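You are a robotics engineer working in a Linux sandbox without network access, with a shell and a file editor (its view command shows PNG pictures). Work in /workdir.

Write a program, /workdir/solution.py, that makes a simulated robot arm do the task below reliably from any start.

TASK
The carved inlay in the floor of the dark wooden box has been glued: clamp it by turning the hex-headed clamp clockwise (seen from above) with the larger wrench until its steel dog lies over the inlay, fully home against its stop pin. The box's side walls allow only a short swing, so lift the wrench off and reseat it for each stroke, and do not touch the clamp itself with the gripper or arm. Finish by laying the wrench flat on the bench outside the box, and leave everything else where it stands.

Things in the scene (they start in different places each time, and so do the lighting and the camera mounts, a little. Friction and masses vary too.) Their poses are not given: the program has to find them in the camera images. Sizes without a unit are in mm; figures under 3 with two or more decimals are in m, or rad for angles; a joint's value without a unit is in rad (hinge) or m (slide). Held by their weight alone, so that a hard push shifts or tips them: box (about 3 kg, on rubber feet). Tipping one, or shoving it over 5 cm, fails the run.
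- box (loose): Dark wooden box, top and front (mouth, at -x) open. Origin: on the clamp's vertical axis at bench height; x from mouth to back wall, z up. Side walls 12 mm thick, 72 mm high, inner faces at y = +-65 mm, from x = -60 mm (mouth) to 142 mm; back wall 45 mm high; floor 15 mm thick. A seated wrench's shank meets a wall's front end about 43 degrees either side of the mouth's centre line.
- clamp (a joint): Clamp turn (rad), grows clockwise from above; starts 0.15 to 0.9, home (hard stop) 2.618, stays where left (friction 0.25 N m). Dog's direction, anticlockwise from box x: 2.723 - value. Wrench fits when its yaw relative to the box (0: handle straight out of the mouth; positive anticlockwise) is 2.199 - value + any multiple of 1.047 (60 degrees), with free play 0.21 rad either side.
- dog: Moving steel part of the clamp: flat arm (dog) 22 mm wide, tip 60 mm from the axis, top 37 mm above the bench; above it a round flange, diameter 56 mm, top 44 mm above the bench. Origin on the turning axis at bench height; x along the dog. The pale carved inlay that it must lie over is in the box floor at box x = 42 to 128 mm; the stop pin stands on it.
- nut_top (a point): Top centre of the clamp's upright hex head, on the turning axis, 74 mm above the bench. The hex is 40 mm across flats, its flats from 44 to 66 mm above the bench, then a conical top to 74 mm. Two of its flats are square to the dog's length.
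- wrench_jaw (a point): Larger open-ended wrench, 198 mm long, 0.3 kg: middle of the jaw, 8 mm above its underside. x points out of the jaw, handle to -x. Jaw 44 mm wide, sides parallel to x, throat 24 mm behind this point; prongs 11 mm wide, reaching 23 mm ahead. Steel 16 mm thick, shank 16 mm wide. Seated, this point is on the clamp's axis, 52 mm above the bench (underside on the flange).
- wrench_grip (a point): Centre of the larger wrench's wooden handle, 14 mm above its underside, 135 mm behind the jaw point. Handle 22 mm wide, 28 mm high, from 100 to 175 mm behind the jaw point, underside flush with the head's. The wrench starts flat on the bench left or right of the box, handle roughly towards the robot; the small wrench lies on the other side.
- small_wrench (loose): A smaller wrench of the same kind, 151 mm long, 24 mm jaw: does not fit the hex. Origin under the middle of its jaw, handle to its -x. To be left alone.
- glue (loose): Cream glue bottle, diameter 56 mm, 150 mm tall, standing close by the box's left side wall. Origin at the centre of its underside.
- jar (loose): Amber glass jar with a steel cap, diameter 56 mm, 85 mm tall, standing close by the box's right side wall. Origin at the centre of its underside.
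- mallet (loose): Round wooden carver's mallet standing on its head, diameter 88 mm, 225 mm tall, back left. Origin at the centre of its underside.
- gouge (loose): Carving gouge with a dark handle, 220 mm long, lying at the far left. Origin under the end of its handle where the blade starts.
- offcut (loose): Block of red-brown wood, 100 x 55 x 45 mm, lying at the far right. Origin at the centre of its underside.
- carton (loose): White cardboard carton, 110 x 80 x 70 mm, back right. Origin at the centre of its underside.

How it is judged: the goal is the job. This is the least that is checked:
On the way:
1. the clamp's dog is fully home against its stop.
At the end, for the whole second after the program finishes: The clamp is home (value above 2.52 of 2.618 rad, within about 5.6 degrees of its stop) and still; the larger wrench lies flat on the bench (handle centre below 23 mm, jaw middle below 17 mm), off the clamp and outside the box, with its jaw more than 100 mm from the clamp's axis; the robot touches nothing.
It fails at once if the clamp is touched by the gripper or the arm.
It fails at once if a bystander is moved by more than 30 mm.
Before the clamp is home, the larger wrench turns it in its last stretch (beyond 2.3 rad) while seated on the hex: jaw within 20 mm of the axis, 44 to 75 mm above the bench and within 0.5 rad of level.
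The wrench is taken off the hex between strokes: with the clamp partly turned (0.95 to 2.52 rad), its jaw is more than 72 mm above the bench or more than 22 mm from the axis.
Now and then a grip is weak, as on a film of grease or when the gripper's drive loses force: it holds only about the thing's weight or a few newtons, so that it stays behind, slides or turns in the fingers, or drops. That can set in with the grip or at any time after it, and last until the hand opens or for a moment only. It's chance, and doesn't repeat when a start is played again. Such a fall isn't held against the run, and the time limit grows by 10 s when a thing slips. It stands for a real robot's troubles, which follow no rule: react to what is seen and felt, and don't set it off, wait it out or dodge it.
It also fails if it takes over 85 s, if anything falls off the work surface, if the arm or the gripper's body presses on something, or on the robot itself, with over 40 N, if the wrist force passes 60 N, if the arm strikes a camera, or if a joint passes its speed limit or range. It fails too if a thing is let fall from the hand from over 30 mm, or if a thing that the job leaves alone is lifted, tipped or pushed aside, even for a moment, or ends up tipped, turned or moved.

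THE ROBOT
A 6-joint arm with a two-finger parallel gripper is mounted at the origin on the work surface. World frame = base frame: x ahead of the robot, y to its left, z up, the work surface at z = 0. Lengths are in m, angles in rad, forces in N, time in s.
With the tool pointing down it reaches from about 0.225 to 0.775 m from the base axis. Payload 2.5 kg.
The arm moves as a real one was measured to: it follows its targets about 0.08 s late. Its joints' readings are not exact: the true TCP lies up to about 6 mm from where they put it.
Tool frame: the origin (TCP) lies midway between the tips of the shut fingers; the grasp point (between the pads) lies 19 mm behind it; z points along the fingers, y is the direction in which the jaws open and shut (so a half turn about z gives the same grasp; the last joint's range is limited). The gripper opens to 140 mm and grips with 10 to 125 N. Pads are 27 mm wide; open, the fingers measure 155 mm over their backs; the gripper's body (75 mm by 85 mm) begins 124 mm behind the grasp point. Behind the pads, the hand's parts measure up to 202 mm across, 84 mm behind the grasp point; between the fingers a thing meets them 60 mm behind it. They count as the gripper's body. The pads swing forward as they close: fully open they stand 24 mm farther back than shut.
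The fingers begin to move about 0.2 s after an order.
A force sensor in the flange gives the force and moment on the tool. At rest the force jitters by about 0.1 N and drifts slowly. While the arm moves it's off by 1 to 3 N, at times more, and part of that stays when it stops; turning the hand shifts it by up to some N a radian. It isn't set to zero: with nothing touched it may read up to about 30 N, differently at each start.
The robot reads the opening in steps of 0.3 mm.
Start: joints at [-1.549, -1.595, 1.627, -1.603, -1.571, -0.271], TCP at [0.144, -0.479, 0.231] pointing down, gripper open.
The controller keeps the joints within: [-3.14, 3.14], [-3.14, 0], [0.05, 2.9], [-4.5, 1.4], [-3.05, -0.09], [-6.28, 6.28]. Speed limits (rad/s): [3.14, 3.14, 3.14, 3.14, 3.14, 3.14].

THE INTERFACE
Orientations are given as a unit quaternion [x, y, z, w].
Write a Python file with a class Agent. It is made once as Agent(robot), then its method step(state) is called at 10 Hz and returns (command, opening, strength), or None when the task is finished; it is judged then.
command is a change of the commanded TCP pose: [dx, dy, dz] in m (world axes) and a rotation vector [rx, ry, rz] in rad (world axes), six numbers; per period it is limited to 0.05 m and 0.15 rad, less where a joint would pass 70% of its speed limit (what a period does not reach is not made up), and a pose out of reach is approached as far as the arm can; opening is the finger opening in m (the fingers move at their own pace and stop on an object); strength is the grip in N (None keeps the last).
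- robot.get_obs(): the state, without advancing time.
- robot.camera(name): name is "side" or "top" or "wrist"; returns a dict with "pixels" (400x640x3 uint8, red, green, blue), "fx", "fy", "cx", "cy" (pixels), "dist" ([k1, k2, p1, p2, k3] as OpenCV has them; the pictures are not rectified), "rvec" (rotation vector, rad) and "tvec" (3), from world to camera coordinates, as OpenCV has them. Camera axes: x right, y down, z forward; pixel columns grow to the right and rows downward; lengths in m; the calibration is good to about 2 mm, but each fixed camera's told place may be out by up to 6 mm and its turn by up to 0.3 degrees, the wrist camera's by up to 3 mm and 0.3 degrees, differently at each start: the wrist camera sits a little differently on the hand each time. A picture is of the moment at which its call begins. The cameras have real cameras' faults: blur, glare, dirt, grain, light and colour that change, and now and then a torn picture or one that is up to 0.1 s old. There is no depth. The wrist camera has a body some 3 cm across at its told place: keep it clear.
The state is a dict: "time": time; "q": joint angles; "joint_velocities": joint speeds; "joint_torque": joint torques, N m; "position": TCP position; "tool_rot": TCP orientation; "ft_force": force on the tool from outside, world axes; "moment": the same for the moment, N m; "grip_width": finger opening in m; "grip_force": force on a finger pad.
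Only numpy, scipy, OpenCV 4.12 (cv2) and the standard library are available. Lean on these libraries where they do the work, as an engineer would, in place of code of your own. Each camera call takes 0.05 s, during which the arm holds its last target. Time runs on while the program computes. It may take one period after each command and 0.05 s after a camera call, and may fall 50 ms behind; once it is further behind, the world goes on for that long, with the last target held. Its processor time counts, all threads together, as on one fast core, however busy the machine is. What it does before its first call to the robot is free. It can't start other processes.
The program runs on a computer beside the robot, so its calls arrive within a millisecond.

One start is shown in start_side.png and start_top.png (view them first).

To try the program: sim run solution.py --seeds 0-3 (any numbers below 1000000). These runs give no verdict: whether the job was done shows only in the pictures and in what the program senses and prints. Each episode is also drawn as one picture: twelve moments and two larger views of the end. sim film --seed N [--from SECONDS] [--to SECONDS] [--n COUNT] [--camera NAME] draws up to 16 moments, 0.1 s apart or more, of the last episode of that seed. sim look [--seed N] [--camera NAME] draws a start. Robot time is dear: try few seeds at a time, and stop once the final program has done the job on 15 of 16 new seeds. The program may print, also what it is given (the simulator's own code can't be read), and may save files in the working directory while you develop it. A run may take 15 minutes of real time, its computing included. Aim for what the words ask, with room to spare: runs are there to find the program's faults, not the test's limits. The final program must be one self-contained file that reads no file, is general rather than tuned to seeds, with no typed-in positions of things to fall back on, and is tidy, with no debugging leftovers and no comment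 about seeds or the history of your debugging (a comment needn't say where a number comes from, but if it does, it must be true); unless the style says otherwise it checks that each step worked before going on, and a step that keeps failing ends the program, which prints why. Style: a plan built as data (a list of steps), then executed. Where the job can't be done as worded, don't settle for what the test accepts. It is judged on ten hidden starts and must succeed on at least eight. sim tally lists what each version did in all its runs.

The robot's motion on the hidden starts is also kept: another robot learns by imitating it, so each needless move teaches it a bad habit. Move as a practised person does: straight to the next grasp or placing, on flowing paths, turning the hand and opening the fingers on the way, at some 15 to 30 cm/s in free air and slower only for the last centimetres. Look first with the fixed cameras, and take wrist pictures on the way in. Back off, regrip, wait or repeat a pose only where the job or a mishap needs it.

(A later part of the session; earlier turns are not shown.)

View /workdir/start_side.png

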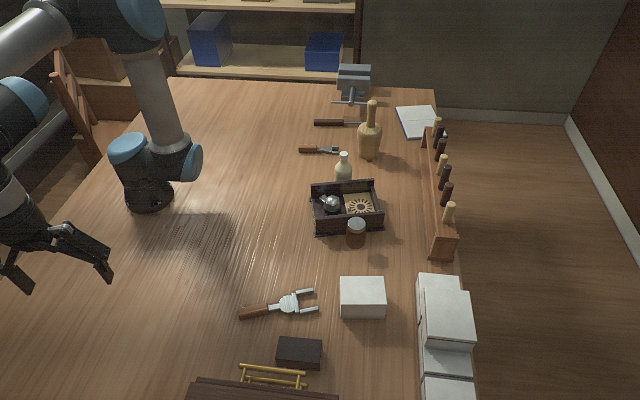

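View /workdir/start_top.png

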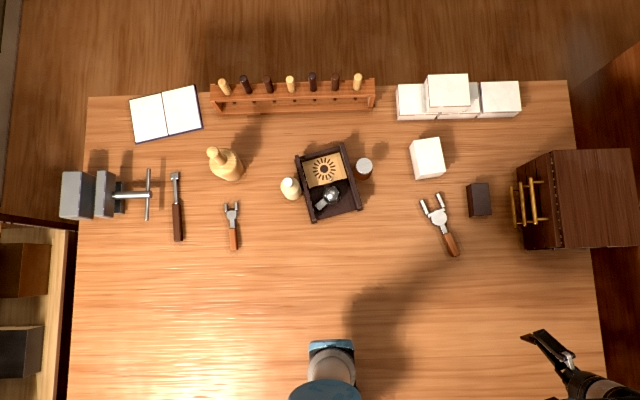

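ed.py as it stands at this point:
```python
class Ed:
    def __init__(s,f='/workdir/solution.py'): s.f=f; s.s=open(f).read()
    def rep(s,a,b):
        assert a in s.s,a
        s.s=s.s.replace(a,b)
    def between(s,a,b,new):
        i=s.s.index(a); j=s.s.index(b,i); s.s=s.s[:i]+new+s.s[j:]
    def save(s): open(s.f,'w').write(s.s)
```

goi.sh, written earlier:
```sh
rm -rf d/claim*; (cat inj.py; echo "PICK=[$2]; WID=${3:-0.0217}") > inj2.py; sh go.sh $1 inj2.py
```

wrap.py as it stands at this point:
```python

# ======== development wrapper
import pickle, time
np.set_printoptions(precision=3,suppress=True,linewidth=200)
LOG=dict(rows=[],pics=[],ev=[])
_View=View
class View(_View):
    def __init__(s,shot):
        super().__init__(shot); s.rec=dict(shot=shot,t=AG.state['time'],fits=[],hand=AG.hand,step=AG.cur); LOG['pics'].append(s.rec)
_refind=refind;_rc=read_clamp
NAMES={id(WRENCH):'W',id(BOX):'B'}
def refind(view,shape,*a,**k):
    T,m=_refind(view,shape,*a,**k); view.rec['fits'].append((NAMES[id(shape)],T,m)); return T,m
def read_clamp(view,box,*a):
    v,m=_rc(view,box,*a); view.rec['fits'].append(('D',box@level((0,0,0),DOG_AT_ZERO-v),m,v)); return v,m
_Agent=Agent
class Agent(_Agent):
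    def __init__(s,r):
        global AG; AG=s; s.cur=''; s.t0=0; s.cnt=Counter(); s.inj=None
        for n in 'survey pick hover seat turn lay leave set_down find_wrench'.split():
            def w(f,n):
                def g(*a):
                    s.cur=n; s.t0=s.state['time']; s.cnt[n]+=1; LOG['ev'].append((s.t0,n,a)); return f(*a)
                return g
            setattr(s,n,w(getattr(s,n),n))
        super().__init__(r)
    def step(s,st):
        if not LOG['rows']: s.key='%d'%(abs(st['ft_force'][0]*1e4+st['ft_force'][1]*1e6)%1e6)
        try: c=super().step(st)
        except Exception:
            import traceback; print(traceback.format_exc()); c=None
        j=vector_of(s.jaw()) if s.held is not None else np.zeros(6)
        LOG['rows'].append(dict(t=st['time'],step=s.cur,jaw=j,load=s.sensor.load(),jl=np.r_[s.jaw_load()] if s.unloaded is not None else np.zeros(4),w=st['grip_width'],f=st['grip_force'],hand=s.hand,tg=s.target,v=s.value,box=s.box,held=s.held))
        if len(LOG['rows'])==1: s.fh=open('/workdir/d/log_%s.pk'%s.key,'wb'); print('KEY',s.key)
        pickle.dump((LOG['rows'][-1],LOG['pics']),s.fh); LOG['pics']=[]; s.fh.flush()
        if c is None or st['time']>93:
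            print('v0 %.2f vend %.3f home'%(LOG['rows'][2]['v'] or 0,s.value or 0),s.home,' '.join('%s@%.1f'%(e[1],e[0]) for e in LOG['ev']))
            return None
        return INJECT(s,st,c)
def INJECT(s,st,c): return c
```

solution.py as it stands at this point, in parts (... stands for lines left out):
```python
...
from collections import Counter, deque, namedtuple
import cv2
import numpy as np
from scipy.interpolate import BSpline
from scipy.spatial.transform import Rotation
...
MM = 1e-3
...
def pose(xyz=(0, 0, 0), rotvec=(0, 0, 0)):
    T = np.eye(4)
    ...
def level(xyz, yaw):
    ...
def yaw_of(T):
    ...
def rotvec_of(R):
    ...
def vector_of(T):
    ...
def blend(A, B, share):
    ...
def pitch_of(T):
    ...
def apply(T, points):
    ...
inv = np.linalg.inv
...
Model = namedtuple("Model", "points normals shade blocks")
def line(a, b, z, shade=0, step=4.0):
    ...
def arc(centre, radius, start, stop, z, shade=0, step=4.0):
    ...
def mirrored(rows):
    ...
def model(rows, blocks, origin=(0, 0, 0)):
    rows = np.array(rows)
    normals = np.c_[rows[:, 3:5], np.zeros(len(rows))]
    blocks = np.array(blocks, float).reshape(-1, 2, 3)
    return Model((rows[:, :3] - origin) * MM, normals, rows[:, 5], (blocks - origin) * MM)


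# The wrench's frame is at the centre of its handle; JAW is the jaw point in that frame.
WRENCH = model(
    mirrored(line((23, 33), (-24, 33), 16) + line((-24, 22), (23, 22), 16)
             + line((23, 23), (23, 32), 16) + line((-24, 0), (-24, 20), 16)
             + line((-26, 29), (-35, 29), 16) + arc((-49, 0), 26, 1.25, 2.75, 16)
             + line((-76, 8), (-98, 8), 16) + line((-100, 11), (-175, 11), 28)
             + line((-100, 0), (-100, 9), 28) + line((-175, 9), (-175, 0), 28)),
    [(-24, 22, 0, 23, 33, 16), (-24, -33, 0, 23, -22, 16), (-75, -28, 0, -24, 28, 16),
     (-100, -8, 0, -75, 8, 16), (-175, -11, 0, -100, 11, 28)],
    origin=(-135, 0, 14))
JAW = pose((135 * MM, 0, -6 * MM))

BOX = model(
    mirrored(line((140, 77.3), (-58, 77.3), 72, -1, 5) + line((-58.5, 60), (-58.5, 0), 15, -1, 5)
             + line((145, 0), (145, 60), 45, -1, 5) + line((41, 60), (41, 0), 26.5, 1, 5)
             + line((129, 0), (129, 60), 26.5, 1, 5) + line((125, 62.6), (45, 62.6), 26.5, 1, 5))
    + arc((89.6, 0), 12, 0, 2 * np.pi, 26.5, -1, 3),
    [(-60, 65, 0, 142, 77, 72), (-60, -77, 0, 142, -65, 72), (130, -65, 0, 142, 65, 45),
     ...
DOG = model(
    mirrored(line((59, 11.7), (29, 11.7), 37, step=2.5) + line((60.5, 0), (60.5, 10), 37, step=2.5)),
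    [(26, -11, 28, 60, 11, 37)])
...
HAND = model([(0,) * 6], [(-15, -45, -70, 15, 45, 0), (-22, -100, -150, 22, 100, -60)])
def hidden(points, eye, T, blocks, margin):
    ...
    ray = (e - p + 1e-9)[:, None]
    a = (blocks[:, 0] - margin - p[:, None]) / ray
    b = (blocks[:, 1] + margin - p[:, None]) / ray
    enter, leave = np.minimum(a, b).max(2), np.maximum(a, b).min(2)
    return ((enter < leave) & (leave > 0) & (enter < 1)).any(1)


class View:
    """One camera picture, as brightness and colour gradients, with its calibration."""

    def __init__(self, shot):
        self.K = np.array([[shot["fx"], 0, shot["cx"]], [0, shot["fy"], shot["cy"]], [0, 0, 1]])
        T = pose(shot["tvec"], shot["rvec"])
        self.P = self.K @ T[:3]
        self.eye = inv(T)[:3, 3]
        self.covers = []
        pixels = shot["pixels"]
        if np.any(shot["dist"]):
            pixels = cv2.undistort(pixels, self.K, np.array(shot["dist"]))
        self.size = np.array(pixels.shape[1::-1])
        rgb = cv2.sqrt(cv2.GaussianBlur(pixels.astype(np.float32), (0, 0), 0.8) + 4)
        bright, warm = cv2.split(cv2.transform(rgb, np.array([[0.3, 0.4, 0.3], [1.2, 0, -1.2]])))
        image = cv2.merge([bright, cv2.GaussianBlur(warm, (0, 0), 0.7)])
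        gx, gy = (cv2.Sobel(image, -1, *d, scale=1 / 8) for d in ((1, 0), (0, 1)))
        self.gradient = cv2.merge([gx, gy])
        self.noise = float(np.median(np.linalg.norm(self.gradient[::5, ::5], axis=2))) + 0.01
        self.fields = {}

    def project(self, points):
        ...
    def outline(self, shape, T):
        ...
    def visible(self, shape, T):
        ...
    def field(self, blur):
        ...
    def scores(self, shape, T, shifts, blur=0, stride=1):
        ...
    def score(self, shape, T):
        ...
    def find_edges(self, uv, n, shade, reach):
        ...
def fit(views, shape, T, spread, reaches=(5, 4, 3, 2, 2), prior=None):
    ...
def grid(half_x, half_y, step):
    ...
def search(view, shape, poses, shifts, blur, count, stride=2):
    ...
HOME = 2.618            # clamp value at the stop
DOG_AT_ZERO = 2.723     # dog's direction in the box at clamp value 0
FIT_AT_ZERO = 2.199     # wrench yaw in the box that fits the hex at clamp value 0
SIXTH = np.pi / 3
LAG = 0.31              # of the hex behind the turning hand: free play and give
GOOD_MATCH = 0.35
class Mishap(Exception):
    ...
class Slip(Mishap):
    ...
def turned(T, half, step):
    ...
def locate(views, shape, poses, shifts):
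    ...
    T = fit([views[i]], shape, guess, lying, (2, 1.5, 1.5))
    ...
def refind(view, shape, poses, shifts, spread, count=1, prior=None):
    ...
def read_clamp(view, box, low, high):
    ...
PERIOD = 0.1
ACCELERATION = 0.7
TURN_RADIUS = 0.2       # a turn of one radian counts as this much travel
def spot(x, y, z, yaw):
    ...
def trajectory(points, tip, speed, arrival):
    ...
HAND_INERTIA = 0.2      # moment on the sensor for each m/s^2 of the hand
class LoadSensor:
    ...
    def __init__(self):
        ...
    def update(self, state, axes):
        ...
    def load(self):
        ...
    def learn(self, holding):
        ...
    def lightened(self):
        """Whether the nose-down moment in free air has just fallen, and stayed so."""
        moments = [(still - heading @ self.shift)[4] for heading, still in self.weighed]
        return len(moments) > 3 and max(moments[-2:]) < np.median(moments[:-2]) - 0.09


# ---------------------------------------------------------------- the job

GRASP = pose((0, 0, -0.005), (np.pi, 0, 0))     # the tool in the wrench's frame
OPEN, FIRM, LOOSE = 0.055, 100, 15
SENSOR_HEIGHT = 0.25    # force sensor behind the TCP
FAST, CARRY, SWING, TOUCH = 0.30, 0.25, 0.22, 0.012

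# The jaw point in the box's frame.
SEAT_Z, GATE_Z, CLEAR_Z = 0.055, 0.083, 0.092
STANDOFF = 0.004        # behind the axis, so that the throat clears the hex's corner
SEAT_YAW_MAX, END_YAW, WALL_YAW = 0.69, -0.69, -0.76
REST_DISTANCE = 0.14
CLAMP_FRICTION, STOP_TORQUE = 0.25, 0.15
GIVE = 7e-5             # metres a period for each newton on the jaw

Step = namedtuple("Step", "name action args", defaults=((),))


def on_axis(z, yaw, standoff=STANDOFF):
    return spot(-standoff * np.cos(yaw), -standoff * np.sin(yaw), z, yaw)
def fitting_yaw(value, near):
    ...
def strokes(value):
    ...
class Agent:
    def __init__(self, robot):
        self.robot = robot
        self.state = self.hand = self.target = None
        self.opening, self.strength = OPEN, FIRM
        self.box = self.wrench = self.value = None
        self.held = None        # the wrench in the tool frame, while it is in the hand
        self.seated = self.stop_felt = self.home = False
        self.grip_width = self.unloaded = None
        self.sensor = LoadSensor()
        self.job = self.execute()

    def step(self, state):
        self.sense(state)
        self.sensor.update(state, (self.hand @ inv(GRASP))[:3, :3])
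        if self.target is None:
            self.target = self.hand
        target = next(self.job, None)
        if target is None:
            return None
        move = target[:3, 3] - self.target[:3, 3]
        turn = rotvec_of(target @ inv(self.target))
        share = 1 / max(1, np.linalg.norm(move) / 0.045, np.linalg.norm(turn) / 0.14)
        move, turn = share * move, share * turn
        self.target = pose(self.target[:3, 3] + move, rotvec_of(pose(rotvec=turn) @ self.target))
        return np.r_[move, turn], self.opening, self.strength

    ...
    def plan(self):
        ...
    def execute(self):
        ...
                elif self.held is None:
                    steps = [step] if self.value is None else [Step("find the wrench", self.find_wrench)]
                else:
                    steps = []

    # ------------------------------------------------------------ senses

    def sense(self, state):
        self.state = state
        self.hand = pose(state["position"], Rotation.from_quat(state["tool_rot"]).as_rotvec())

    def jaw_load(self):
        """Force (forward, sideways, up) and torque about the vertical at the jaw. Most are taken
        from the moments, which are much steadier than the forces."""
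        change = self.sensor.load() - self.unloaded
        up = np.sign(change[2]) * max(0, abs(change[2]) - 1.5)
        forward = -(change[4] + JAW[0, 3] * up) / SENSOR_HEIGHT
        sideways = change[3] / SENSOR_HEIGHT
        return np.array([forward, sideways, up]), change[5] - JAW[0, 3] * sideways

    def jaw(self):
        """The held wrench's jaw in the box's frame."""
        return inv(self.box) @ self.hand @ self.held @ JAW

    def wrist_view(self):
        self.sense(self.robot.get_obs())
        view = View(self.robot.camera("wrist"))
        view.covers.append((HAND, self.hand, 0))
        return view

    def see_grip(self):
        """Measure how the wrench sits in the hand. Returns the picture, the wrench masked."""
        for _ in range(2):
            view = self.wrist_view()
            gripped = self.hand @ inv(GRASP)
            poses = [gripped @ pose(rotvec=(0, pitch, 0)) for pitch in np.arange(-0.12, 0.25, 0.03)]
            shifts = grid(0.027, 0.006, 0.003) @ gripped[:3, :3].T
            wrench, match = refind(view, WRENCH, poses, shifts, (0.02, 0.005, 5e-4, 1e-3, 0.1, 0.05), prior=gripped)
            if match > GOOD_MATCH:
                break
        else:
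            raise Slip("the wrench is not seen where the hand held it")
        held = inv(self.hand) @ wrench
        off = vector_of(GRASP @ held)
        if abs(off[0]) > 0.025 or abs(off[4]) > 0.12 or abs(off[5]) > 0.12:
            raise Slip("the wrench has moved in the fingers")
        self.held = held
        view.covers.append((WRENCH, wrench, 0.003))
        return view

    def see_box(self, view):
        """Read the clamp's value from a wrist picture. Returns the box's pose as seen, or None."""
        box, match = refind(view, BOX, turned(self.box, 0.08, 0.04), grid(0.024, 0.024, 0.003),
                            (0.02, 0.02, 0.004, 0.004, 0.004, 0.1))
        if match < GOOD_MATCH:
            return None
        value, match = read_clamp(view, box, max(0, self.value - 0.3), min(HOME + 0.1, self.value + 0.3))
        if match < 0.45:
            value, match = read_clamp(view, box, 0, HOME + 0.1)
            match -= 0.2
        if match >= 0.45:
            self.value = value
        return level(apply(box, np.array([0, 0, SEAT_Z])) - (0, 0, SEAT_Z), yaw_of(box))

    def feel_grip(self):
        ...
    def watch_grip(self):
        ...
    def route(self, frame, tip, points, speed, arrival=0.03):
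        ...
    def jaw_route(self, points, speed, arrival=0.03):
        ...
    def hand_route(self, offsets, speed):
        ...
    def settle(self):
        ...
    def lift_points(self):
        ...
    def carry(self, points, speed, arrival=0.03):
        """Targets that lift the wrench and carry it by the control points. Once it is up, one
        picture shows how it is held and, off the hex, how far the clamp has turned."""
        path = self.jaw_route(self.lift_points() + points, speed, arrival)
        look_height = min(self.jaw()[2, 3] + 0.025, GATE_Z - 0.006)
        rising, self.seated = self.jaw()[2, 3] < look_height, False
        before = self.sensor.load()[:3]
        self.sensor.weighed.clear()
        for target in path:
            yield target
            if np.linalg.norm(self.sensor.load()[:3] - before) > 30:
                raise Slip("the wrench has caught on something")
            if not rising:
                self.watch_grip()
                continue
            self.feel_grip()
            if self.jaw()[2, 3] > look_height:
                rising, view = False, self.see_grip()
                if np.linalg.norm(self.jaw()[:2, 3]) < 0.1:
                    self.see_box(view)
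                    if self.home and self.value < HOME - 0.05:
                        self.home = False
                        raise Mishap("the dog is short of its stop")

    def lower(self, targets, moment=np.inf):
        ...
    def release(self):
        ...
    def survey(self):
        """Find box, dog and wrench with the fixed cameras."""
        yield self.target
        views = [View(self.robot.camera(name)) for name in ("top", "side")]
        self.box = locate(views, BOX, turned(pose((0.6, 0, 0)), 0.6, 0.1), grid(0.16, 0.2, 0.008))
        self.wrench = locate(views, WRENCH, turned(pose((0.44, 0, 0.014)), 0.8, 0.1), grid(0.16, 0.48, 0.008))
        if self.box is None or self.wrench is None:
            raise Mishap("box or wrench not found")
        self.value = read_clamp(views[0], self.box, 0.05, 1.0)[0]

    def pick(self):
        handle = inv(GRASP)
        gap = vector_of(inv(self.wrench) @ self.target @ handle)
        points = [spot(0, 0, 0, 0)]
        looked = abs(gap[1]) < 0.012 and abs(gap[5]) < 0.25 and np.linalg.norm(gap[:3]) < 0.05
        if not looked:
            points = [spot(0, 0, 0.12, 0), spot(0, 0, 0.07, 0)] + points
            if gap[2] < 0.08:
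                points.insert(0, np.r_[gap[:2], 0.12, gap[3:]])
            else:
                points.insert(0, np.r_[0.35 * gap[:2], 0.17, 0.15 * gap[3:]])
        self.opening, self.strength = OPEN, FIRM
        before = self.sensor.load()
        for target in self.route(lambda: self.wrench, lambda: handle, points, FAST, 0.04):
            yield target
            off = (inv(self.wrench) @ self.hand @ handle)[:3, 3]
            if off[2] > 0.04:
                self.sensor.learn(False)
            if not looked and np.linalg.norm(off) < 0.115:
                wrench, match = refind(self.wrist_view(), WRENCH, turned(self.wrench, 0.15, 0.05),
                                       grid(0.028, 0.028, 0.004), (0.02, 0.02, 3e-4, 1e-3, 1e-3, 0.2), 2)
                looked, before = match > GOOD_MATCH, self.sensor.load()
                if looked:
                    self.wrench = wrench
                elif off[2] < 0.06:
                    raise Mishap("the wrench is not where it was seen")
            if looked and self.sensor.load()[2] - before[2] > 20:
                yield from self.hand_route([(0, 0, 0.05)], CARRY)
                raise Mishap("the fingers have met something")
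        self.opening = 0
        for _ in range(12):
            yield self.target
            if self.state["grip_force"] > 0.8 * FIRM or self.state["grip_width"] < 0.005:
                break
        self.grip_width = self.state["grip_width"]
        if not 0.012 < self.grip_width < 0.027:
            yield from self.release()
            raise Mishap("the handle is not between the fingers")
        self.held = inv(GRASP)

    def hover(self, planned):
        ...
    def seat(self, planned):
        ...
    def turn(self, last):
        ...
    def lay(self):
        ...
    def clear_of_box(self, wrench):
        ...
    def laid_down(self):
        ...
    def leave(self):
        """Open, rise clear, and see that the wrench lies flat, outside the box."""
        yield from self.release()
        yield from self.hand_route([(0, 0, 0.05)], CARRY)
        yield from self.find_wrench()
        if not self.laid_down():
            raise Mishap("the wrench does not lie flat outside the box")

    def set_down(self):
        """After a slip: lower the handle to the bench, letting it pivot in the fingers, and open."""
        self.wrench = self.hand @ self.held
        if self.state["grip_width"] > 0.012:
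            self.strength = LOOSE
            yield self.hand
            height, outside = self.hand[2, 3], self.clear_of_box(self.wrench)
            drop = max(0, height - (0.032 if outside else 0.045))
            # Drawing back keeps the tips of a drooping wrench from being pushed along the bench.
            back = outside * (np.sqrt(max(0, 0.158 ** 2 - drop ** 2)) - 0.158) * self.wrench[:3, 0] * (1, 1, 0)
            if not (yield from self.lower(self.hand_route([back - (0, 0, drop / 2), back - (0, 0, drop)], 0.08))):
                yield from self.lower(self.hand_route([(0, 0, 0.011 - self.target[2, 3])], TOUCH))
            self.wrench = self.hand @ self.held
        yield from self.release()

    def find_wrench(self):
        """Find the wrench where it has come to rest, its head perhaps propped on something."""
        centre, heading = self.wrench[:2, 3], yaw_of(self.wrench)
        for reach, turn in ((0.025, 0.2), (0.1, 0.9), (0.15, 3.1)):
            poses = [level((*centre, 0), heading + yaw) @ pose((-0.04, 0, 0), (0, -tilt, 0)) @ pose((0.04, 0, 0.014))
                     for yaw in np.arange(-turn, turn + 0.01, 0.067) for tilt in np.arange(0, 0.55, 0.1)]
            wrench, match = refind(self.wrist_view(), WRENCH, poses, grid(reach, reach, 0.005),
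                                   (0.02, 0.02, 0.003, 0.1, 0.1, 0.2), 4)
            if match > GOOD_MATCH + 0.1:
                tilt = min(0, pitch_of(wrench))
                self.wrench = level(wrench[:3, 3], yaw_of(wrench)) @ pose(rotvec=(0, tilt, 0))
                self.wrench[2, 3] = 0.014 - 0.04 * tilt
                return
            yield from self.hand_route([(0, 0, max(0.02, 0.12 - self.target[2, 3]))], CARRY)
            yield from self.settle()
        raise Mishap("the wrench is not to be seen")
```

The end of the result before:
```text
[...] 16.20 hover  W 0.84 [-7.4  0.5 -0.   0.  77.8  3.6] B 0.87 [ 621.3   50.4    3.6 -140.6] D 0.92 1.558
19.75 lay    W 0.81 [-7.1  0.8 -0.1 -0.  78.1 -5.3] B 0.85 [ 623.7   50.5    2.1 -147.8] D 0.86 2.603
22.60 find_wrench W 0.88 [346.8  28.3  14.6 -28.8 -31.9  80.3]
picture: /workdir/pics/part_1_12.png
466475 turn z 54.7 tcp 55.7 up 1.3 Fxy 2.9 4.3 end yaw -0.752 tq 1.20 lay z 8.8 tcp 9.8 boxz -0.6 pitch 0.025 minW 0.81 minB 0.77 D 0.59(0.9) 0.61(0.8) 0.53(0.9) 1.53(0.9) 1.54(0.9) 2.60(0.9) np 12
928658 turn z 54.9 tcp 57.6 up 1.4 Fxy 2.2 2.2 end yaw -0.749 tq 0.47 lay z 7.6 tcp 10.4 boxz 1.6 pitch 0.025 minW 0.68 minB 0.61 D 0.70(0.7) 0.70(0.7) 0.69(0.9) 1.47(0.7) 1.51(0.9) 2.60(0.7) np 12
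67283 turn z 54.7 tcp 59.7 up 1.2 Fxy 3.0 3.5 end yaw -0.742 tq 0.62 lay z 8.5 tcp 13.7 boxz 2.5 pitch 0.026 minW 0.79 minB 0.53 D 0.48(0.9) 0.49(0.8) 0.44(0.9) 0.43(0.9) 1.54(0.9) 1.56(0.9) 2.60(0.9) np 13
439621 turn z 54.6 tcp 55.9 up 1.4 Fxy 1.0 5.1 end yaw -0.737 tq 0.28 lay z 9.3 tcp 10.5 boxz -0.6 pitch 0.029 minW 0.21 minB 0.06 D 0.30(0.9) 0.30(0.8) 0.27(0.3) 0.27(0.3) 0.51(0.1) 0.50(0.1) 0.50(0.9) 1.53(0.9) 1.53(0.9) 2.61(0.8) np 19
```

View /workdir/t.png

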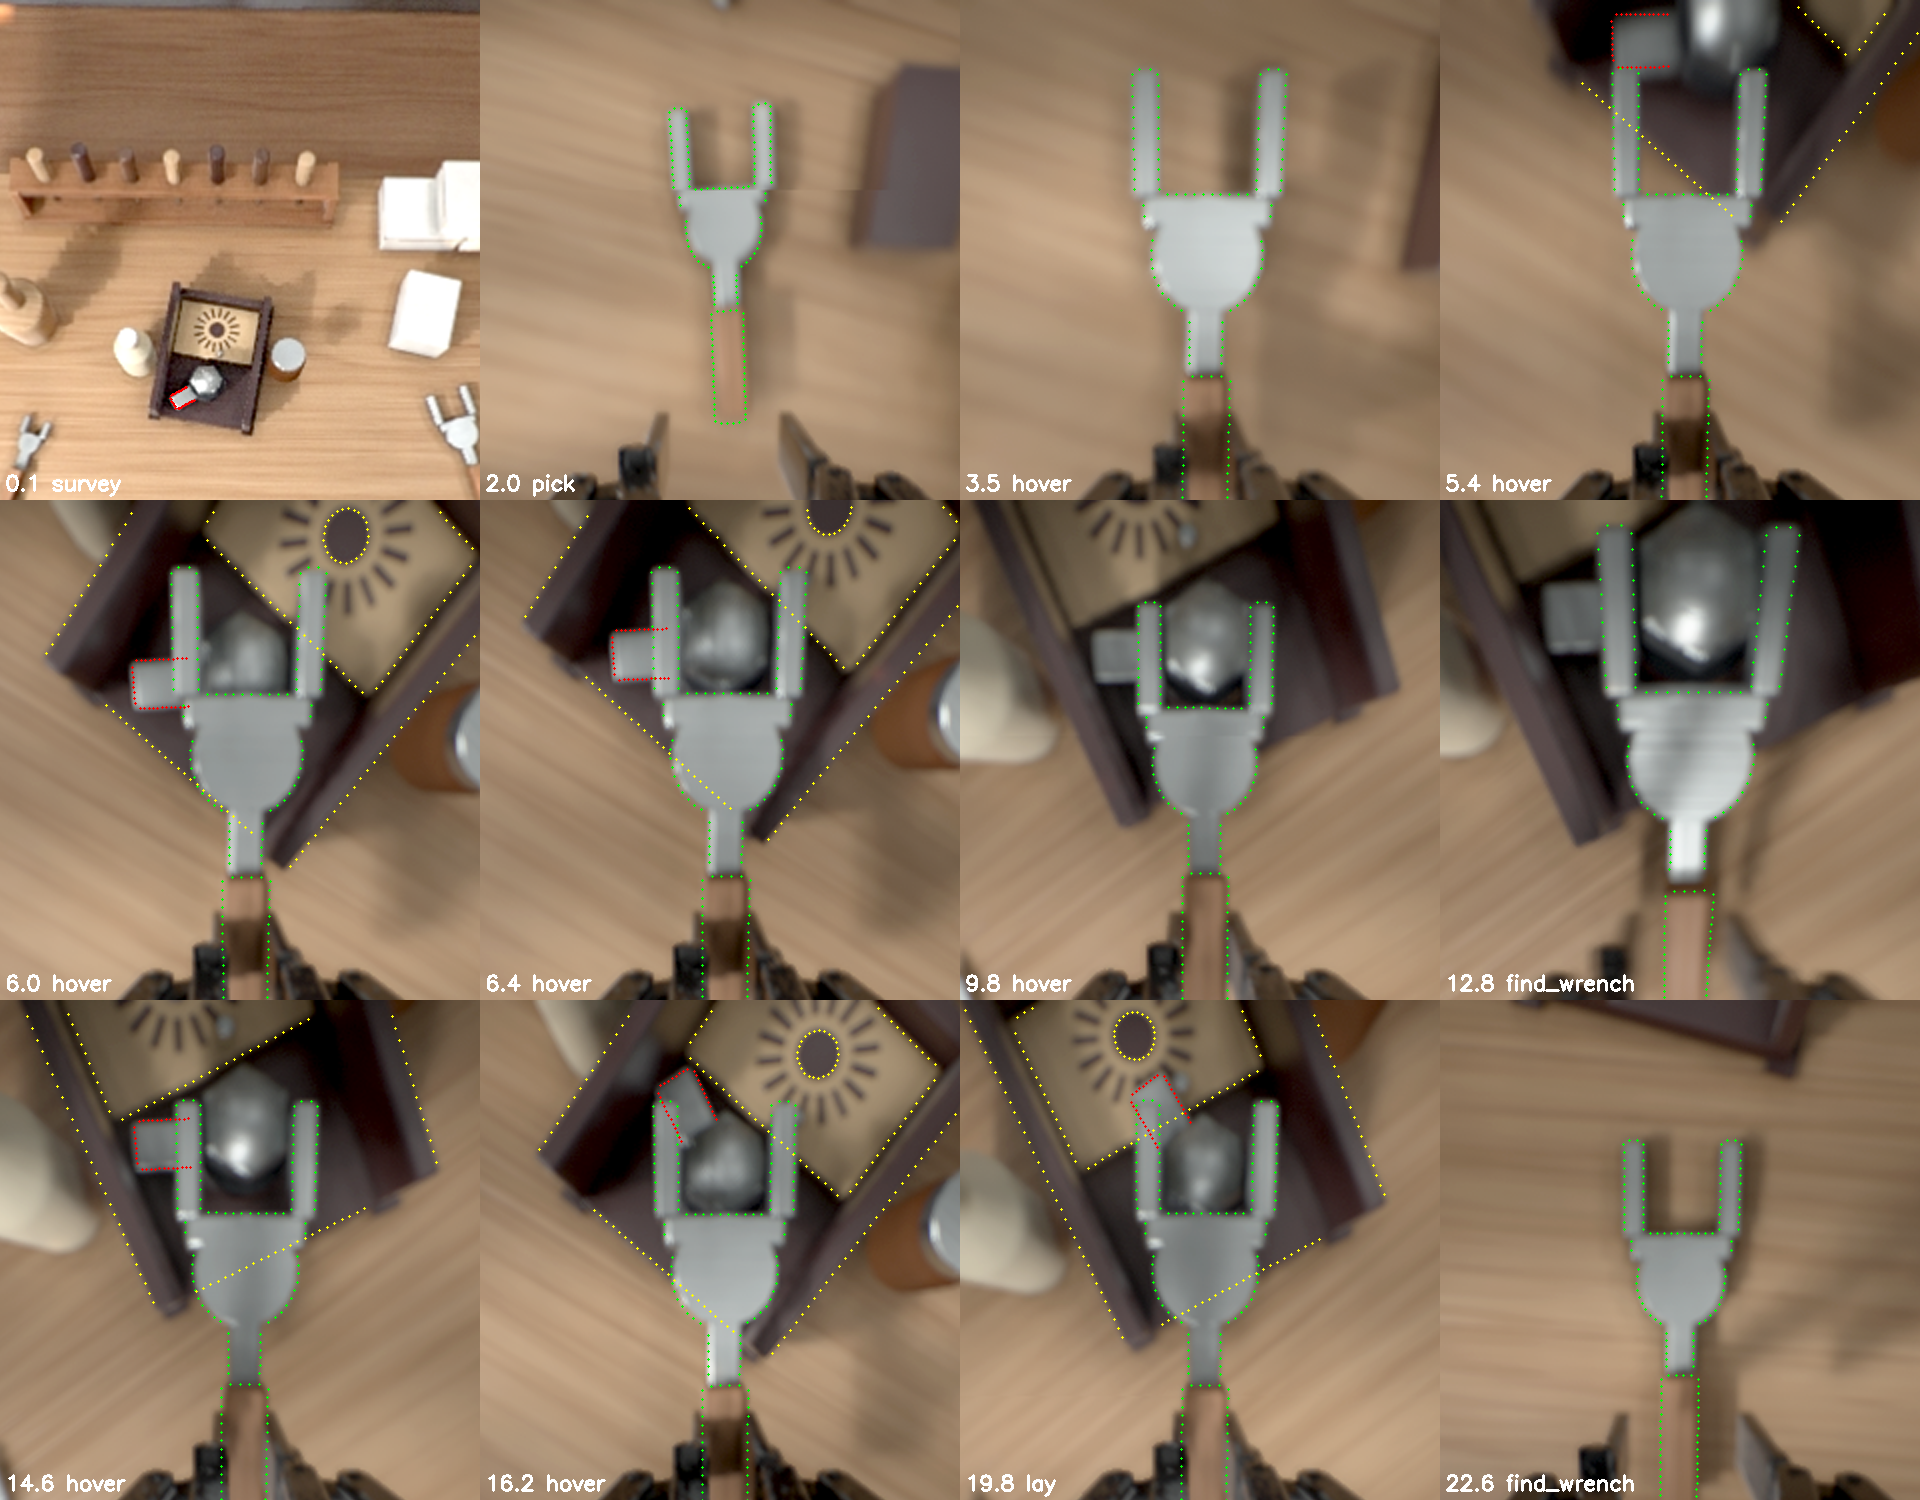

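```bash
cd /workdir; python3 - <<'E'
from ed import Ed
e=Ed(); rep=e.rep; between=e.between
rep('''        T = pose(shot["tvec"], shot["rvec"])
        self.P = self.K @ T[:3]
        self.eye = inv(T)[:3, 3]
''','''        self.P = self.K @ inv(camera_pose(shot))[:3]
        self.eye = camera_pose(shot)[:3, 3]
''')
rep("class View:",'''def camera_pose(shot):
    return inv(pose(shot["tvec"], shot["rvec"]))


class View:''')
between("    def wrist_view","    def see_box",'''    def wrist_view(self):
        """A wrist picture, and the hand's pose at the moment that it shows."""
        shot = self.robot.camera("wrist")
        view, hand = View(shot), camera_pose(shot) @ inv(self.mount)
        view.covers.append((HAND, hand, 0))
        return view, hand

    def see_grip(self):
        """Measure how the wrench sits in the hand. Returns the picture, the wrench masked."""
        for _ in range(2):
            view, hand = self.wrist_view()
            held, match = find_in_hand(view, hand, 0.25)
            if match > GOOD_MATCH:
                break
        else:
            raise Slip("the wrench is not seen where the hand held it")
        off = vector_of(GRASP @ held)
        if abs(off[0]) > 0.025 or abs(off[4]) > 0.14 or abs(off[5]) > 0.12:
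            raise Slip("the wrench has moved in the fingers")
        self.held = held
        view.covers.append((WRENCH, hand @ held, 0.003))
        return view

''')
rep("def read_clamp",'''def find_in_hand(view, hand, droop):
    """The wrench's pose in the tool frame, its head hanging by up to `droop`: (pose, match)."""
    gripped = hand @ inv(GRASP)
    poses = [gripped @ pose(rotvec=(0, pitch, 0)) for pitch in np.arange(-0.12, droop, 0.03)]
    wrench, match = refind(view, WRENCH, poses, grid(0.027, 0.006, 0.003) @ gripped[:3, :3].T,
                           (0.02, 0.005, 5e-4, 1e-3, 0.3, 0.05), prior=gripped)
    return inv(hand) @ wrench, match


def read_clamp''')
g="GRASP = pose((0, 0, -0.005), (np.pi, 0, 0))     # the tool in the wrench's frame\n"
rep(g,""); rep("JAW = pose((135 * MM, 0, -6 * MM))\n","JAW = pose((135 * MM, 0, -6 * MM))\n"+g)
rep("refind(self.wrist_view(), ","refind(self.wrist_view()[0], ")
rep('''        views = [View(self.robot.camera(name)) for name in ("top", "side")]
''','''        views = [View(self.robot.camera(name)) for name in ("top", "side")]
        self.mount = inv(self.hand) @ camera_pose(self.robot.camera("wrist"))
''')
rep("self.state = self.hand = self.target = None","self.state = self.hand = self.target = self.mount = None")
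rep('''        self.sense(state)
        self.sensor.update''','''        self.state = state
        self.hand = pose(state["position"], Rotation.from_quat(state["tool_rot"]).as_rotvec())
        self.sensor.update''')
between("    def sense(self","    def jaw_load","")
rep("        before = self.sensor.load()[:3]\n","        before = self.sensor.load()\n")
rep('''            if np.linalg.norm(self.sensor.load()[:3] - before) > 30:''','''            change = self.sensor.load() - before
            if np.linalg.norm(change[:3]) > 25 or np.linalg.norm(change[3:]) > 2.5:''')
between("            points = [spot(0, 0, 0.12, 0)","        self.opening, self.strength = OPEN, FIRM\n        before",'''            if np.linalg.norm(gap[:3]) > 0.2:
                points = [np.r_[0.35 * gap[:2], 0.17, 0.15 * gap[3:]], spot(0, 0, 0.12, 0), spot(0, 0, 0.07, 0)] + points
            else:
                points = [np.r_[gap[:2], max(gap[2], 0.08), gap[3:]], spot(0, 0, 0.08, 0), spot(0, 0, 0.05, 0)] + points
''')
between("        self.opening = 0\n","        self.held = inv(GRASP)",'''        self.opening = 0
        for _ in range(7):
            yield self.target
            if self.state["grip_force"] > 0.8 * FIRM:
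                break
        self.grip_width = self.state["grip_width"]
        if not 0.012 < self.grip_width < 0.027 or self.state["grip_force"] < 0.5 * FIRM:
            yield from self.release()
            raise Mishap("the handle is not firmly between the fingers")
''')
between("    def set_down","    def find_wrench",'''    def set_down(self):
        """After a slip: lower the handle to the bench, letting it pivot in the fingers, and open."""
        self.wrench, self.strength = self.hand @ self.held, LOOSE
        yield self.hand
        if self.state["grip_width"] > 0.012:
            held, match = find_in_hand(*self.wrist_view(), 1.0)
            droop = pitch_of(self.hand @ held) if match > GOOD_MATCH else np.arcsin(min(0.9, self.hand[2, 3] / REACH))
            # Drawing back keeps the tips of a drooping wrench from being pushed into things.
            backward = -level((0, 0, 0), yaw_of(self.hand))[:3, 0]
            back = REACH * (1 - np.cos(max(droop, 0))) * backward
            low = 0.03 if self.clear_of_box(self.wrench) else 0.04
            for _ in range(5):
                drop = self.target[2, 3] - low
                if drop < 0.005 or not (yield from self.lower(
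                        self.hand_route([back - (0, 0, drop / 3), back - (0, 0, drop)], 0.07))):
                    break
                back = 0.015 * backward
                yield from self.hand_route([back], CARRY)
            if self.target[2, 3] > 0.016:
                yield from self.lower(self.hand_route([(0, 0, 0.015 - self.target[2, 3])], TOUCH))
            self.wrench = self.hand @ self.held
        yield from self.release()

''')
rep("REST_DISTANCE = 0.14\n","REST_DISTANCE = 0.14\nREACH = 0.158           # from the grip to the prongs' tips\n")
e.save()
E
sed -i "s/hand=AG.hand,step/hand=camera_pose(shot)@inv(AG.mount) if AG.mount is not None else AG.hand,step/" wrap.py
sh goi.sh 13-20 1,2,6,7,8,9,10,11
```

```text
seed 13: ran (28.27 s, 0.17 s of it while the program computed)
  peaks (forces smoothed over 0.04 s; joint_speed as a share of its limit): {'wrist_N': 28.52, 'joint_speed': 0.48}
  printed:
    CASE 1 ('hover', 1, 1.2, 9, 1)
    KEY 494319
    inject at 5.5
    6.0 s, bring the jaw over the hex: the wrench has caught on something
    v0 0.23 vend 2.602 home True survey@0.0 pick@0.1 hover@4.5 set_down@6.0 find_wrench@9.6 pick@9.6 hover@10.3 seat@12.0 turn@12.8 hover@14.0 seat@15.9 turn@16.6 hover@18.7 seat@20.7 turn@21.4 lay@23.6 leave@26.0 find_wrench@26.9
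seed 14: ran (22.52 s, 0.17 s of it while the program computed)
  peaks (forces smoothed over 0.04 s; joint_speed as a share of its limit): {'wrist_N': 13.54, 'joint_speed': 0.43}
  printed:
    CASE 6 ('hover', 2, 1.2, 9, 1)
    KEY 358397
    inject at 8.7
    9.2 s, bring the jaw over the hex: the wrench has moved in the fingers
    v0 0.64 vend 2.599 home True survey@0.0 pick@0.1 hover@3.0 seat@5.1 turn@5.7 hover@7.6 set_down@9.2 find_wrench@12.5 pick@12.5 hover@13.6 seat@15.0 turn@15.6 lay@17.8 leave@20.3 find_wrench@21.2
seed 15: ran (25.85 s, 0.2 s of it while the program computed)
  peaks (forces smoothed over 0.04 s; joint_speed as a share of its limit): {'wrist_N': 14.62, 'joint_speed': 0.49}
  printed:
    CASE 2 ('hover', 1, 1.0, 0.3, 1)
    KEY 517275
    inject at 5.5
    6.0 s, bring the jaw over the hex: the wrench is not seen where the hand held it
    v0 0.64 vend 2.605 home True survey@0.0 pick@0.1 hover@4.6 set_down@6.0 find_wrench@9.9 pick@9.9 hover@11.4 seat@13.3 turn@14.1 hover@16.1 seat@18.0 turn@18.6 lay@20.9 leave@23.6 find_wrench@24.5
seed 16: ran (22.87 s, 0.17 s of it while the program computed)
  peaks (forces smoothed over 0.04 s; joint_speed as a share of its limit): {'wrist_N': 13.16, 'joint_speed': 0.56}
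  printed:
    CASE 7 ('lay', 1, 0.2, 9, 1)
    KEY 297027
    inject at 12.9
    13.5 s, lay the wrench down: the wrench has moved in the fingers
    v0 0.67 vend 2.592 home True survey@0.0 pick@0.1 hover@3.1 seat@5.5 turn@6.2 hover@8.1 seat@10.2 turn@10.8 lay@12.9 set_down@13.5 find_wrench@16.7 pick@16.7 lay@17.9 leave@20.6 find_wrench@21.5
seed 17: ran (23.14 s, 0.14 s of it while the program computed)
  peaks (forces smoothed over 0.04 s; joint_speed as a share of its limit): {'wrist_N': 7.88, 'joint_speed': 0.43}
  printed:
    CASE 8 ('lay', 1, 1.0, 9, 1)
    KEY 186628
    inject at 18.0
    18.7 s, lay the wrench down: the wrench has moved in the fingers
    v0 0.28 vend 2.596 home True survey@0.0 pick@0.1 hover@2.9 seat@5.5 turn@6.4 hover@7.5 seat@9.5 turn@10.2 hover@12.3 seat@14.3 turn@15.0 lay@17.2 set_down@18.7 find_wrench@21.0 leave@21.0 find_wrench@21.8
seed 18: ran (22.03 s, 0.18 s of it while the program computed)
  peaks (forces smoothed over 0.04 s; joint_speed as a share of its limit): {'wrist_N': 45.02, 'joint_speed': 0.5}
  printed:
    CASE 9 ('hover', 1, 1.3, 9, 2)
    KEY 771679
    inject at 4.0
    4.3 s, bring the jaw over the hex: the grip has given way
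    v0 0.93 vend 2.595 home True survey@0.0 pick@0.1 hover@2.9 set_down@4.3 find_wrench@6.1 pick@6.1 hover@7.9 seat@9.8 turn@10.5 hover@12.1 seat@14.2 turn@14.8 lay@17.0 leave@19.8 find_wrench@20.7
seed 19: ran (23.52 s, 0.17 s of it while the program computed)
  peaks (forces smoothed over 0.04 s; joint_speed as a share of its limit): {'wrist_N': 28.31, 'joint_speed': 0.56}
  printed:
    CASE 10 ('hover', 2, 1.2, 9, 2)
    KEY 471743
    inject at 9.6
    9.9 s, bring the jaw over the hex: the grip has given way
    v0 0.43 vend 2.605 home True survey@0.0 pick@0.1 hover@3.2 seat@5.8 turn@6.4 hover@8.5 set_down@9.9 find_wrench@12.2 pick@12.2 hover@14.1 seat@15.6 turn@16.2 lay@18.5 leave@21.3 find_wrench@22.2
seed 20: ran (25.35 s, 0.2 s of it while the program computed)
  peaks (forces smoothed over 0.04 s; joint_speed as a share of its limit): {'wrist_N': 12.6, 'joint_speed': 0.56}
  printed:
    CASE 11 ('turn', 2, 0.8, 9, 2)
    KEY 990421
    inject at 11.4
    11.8 s, turn the clamp: the grip has given way
    v0 0.45 vend 2.606 home True survey@0.0 pick@0.1 hover@3.0 seat@5.3 turn@6.0 hover@8.1 seat@10.1 turn@10.8 set_down@11.8 find_wrench@15.3 pick@15.3 hover@16.4 seat@17.9 turn@18.9 lay@20.4 leave@23.1 find_wrench@24.0
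8 run
```

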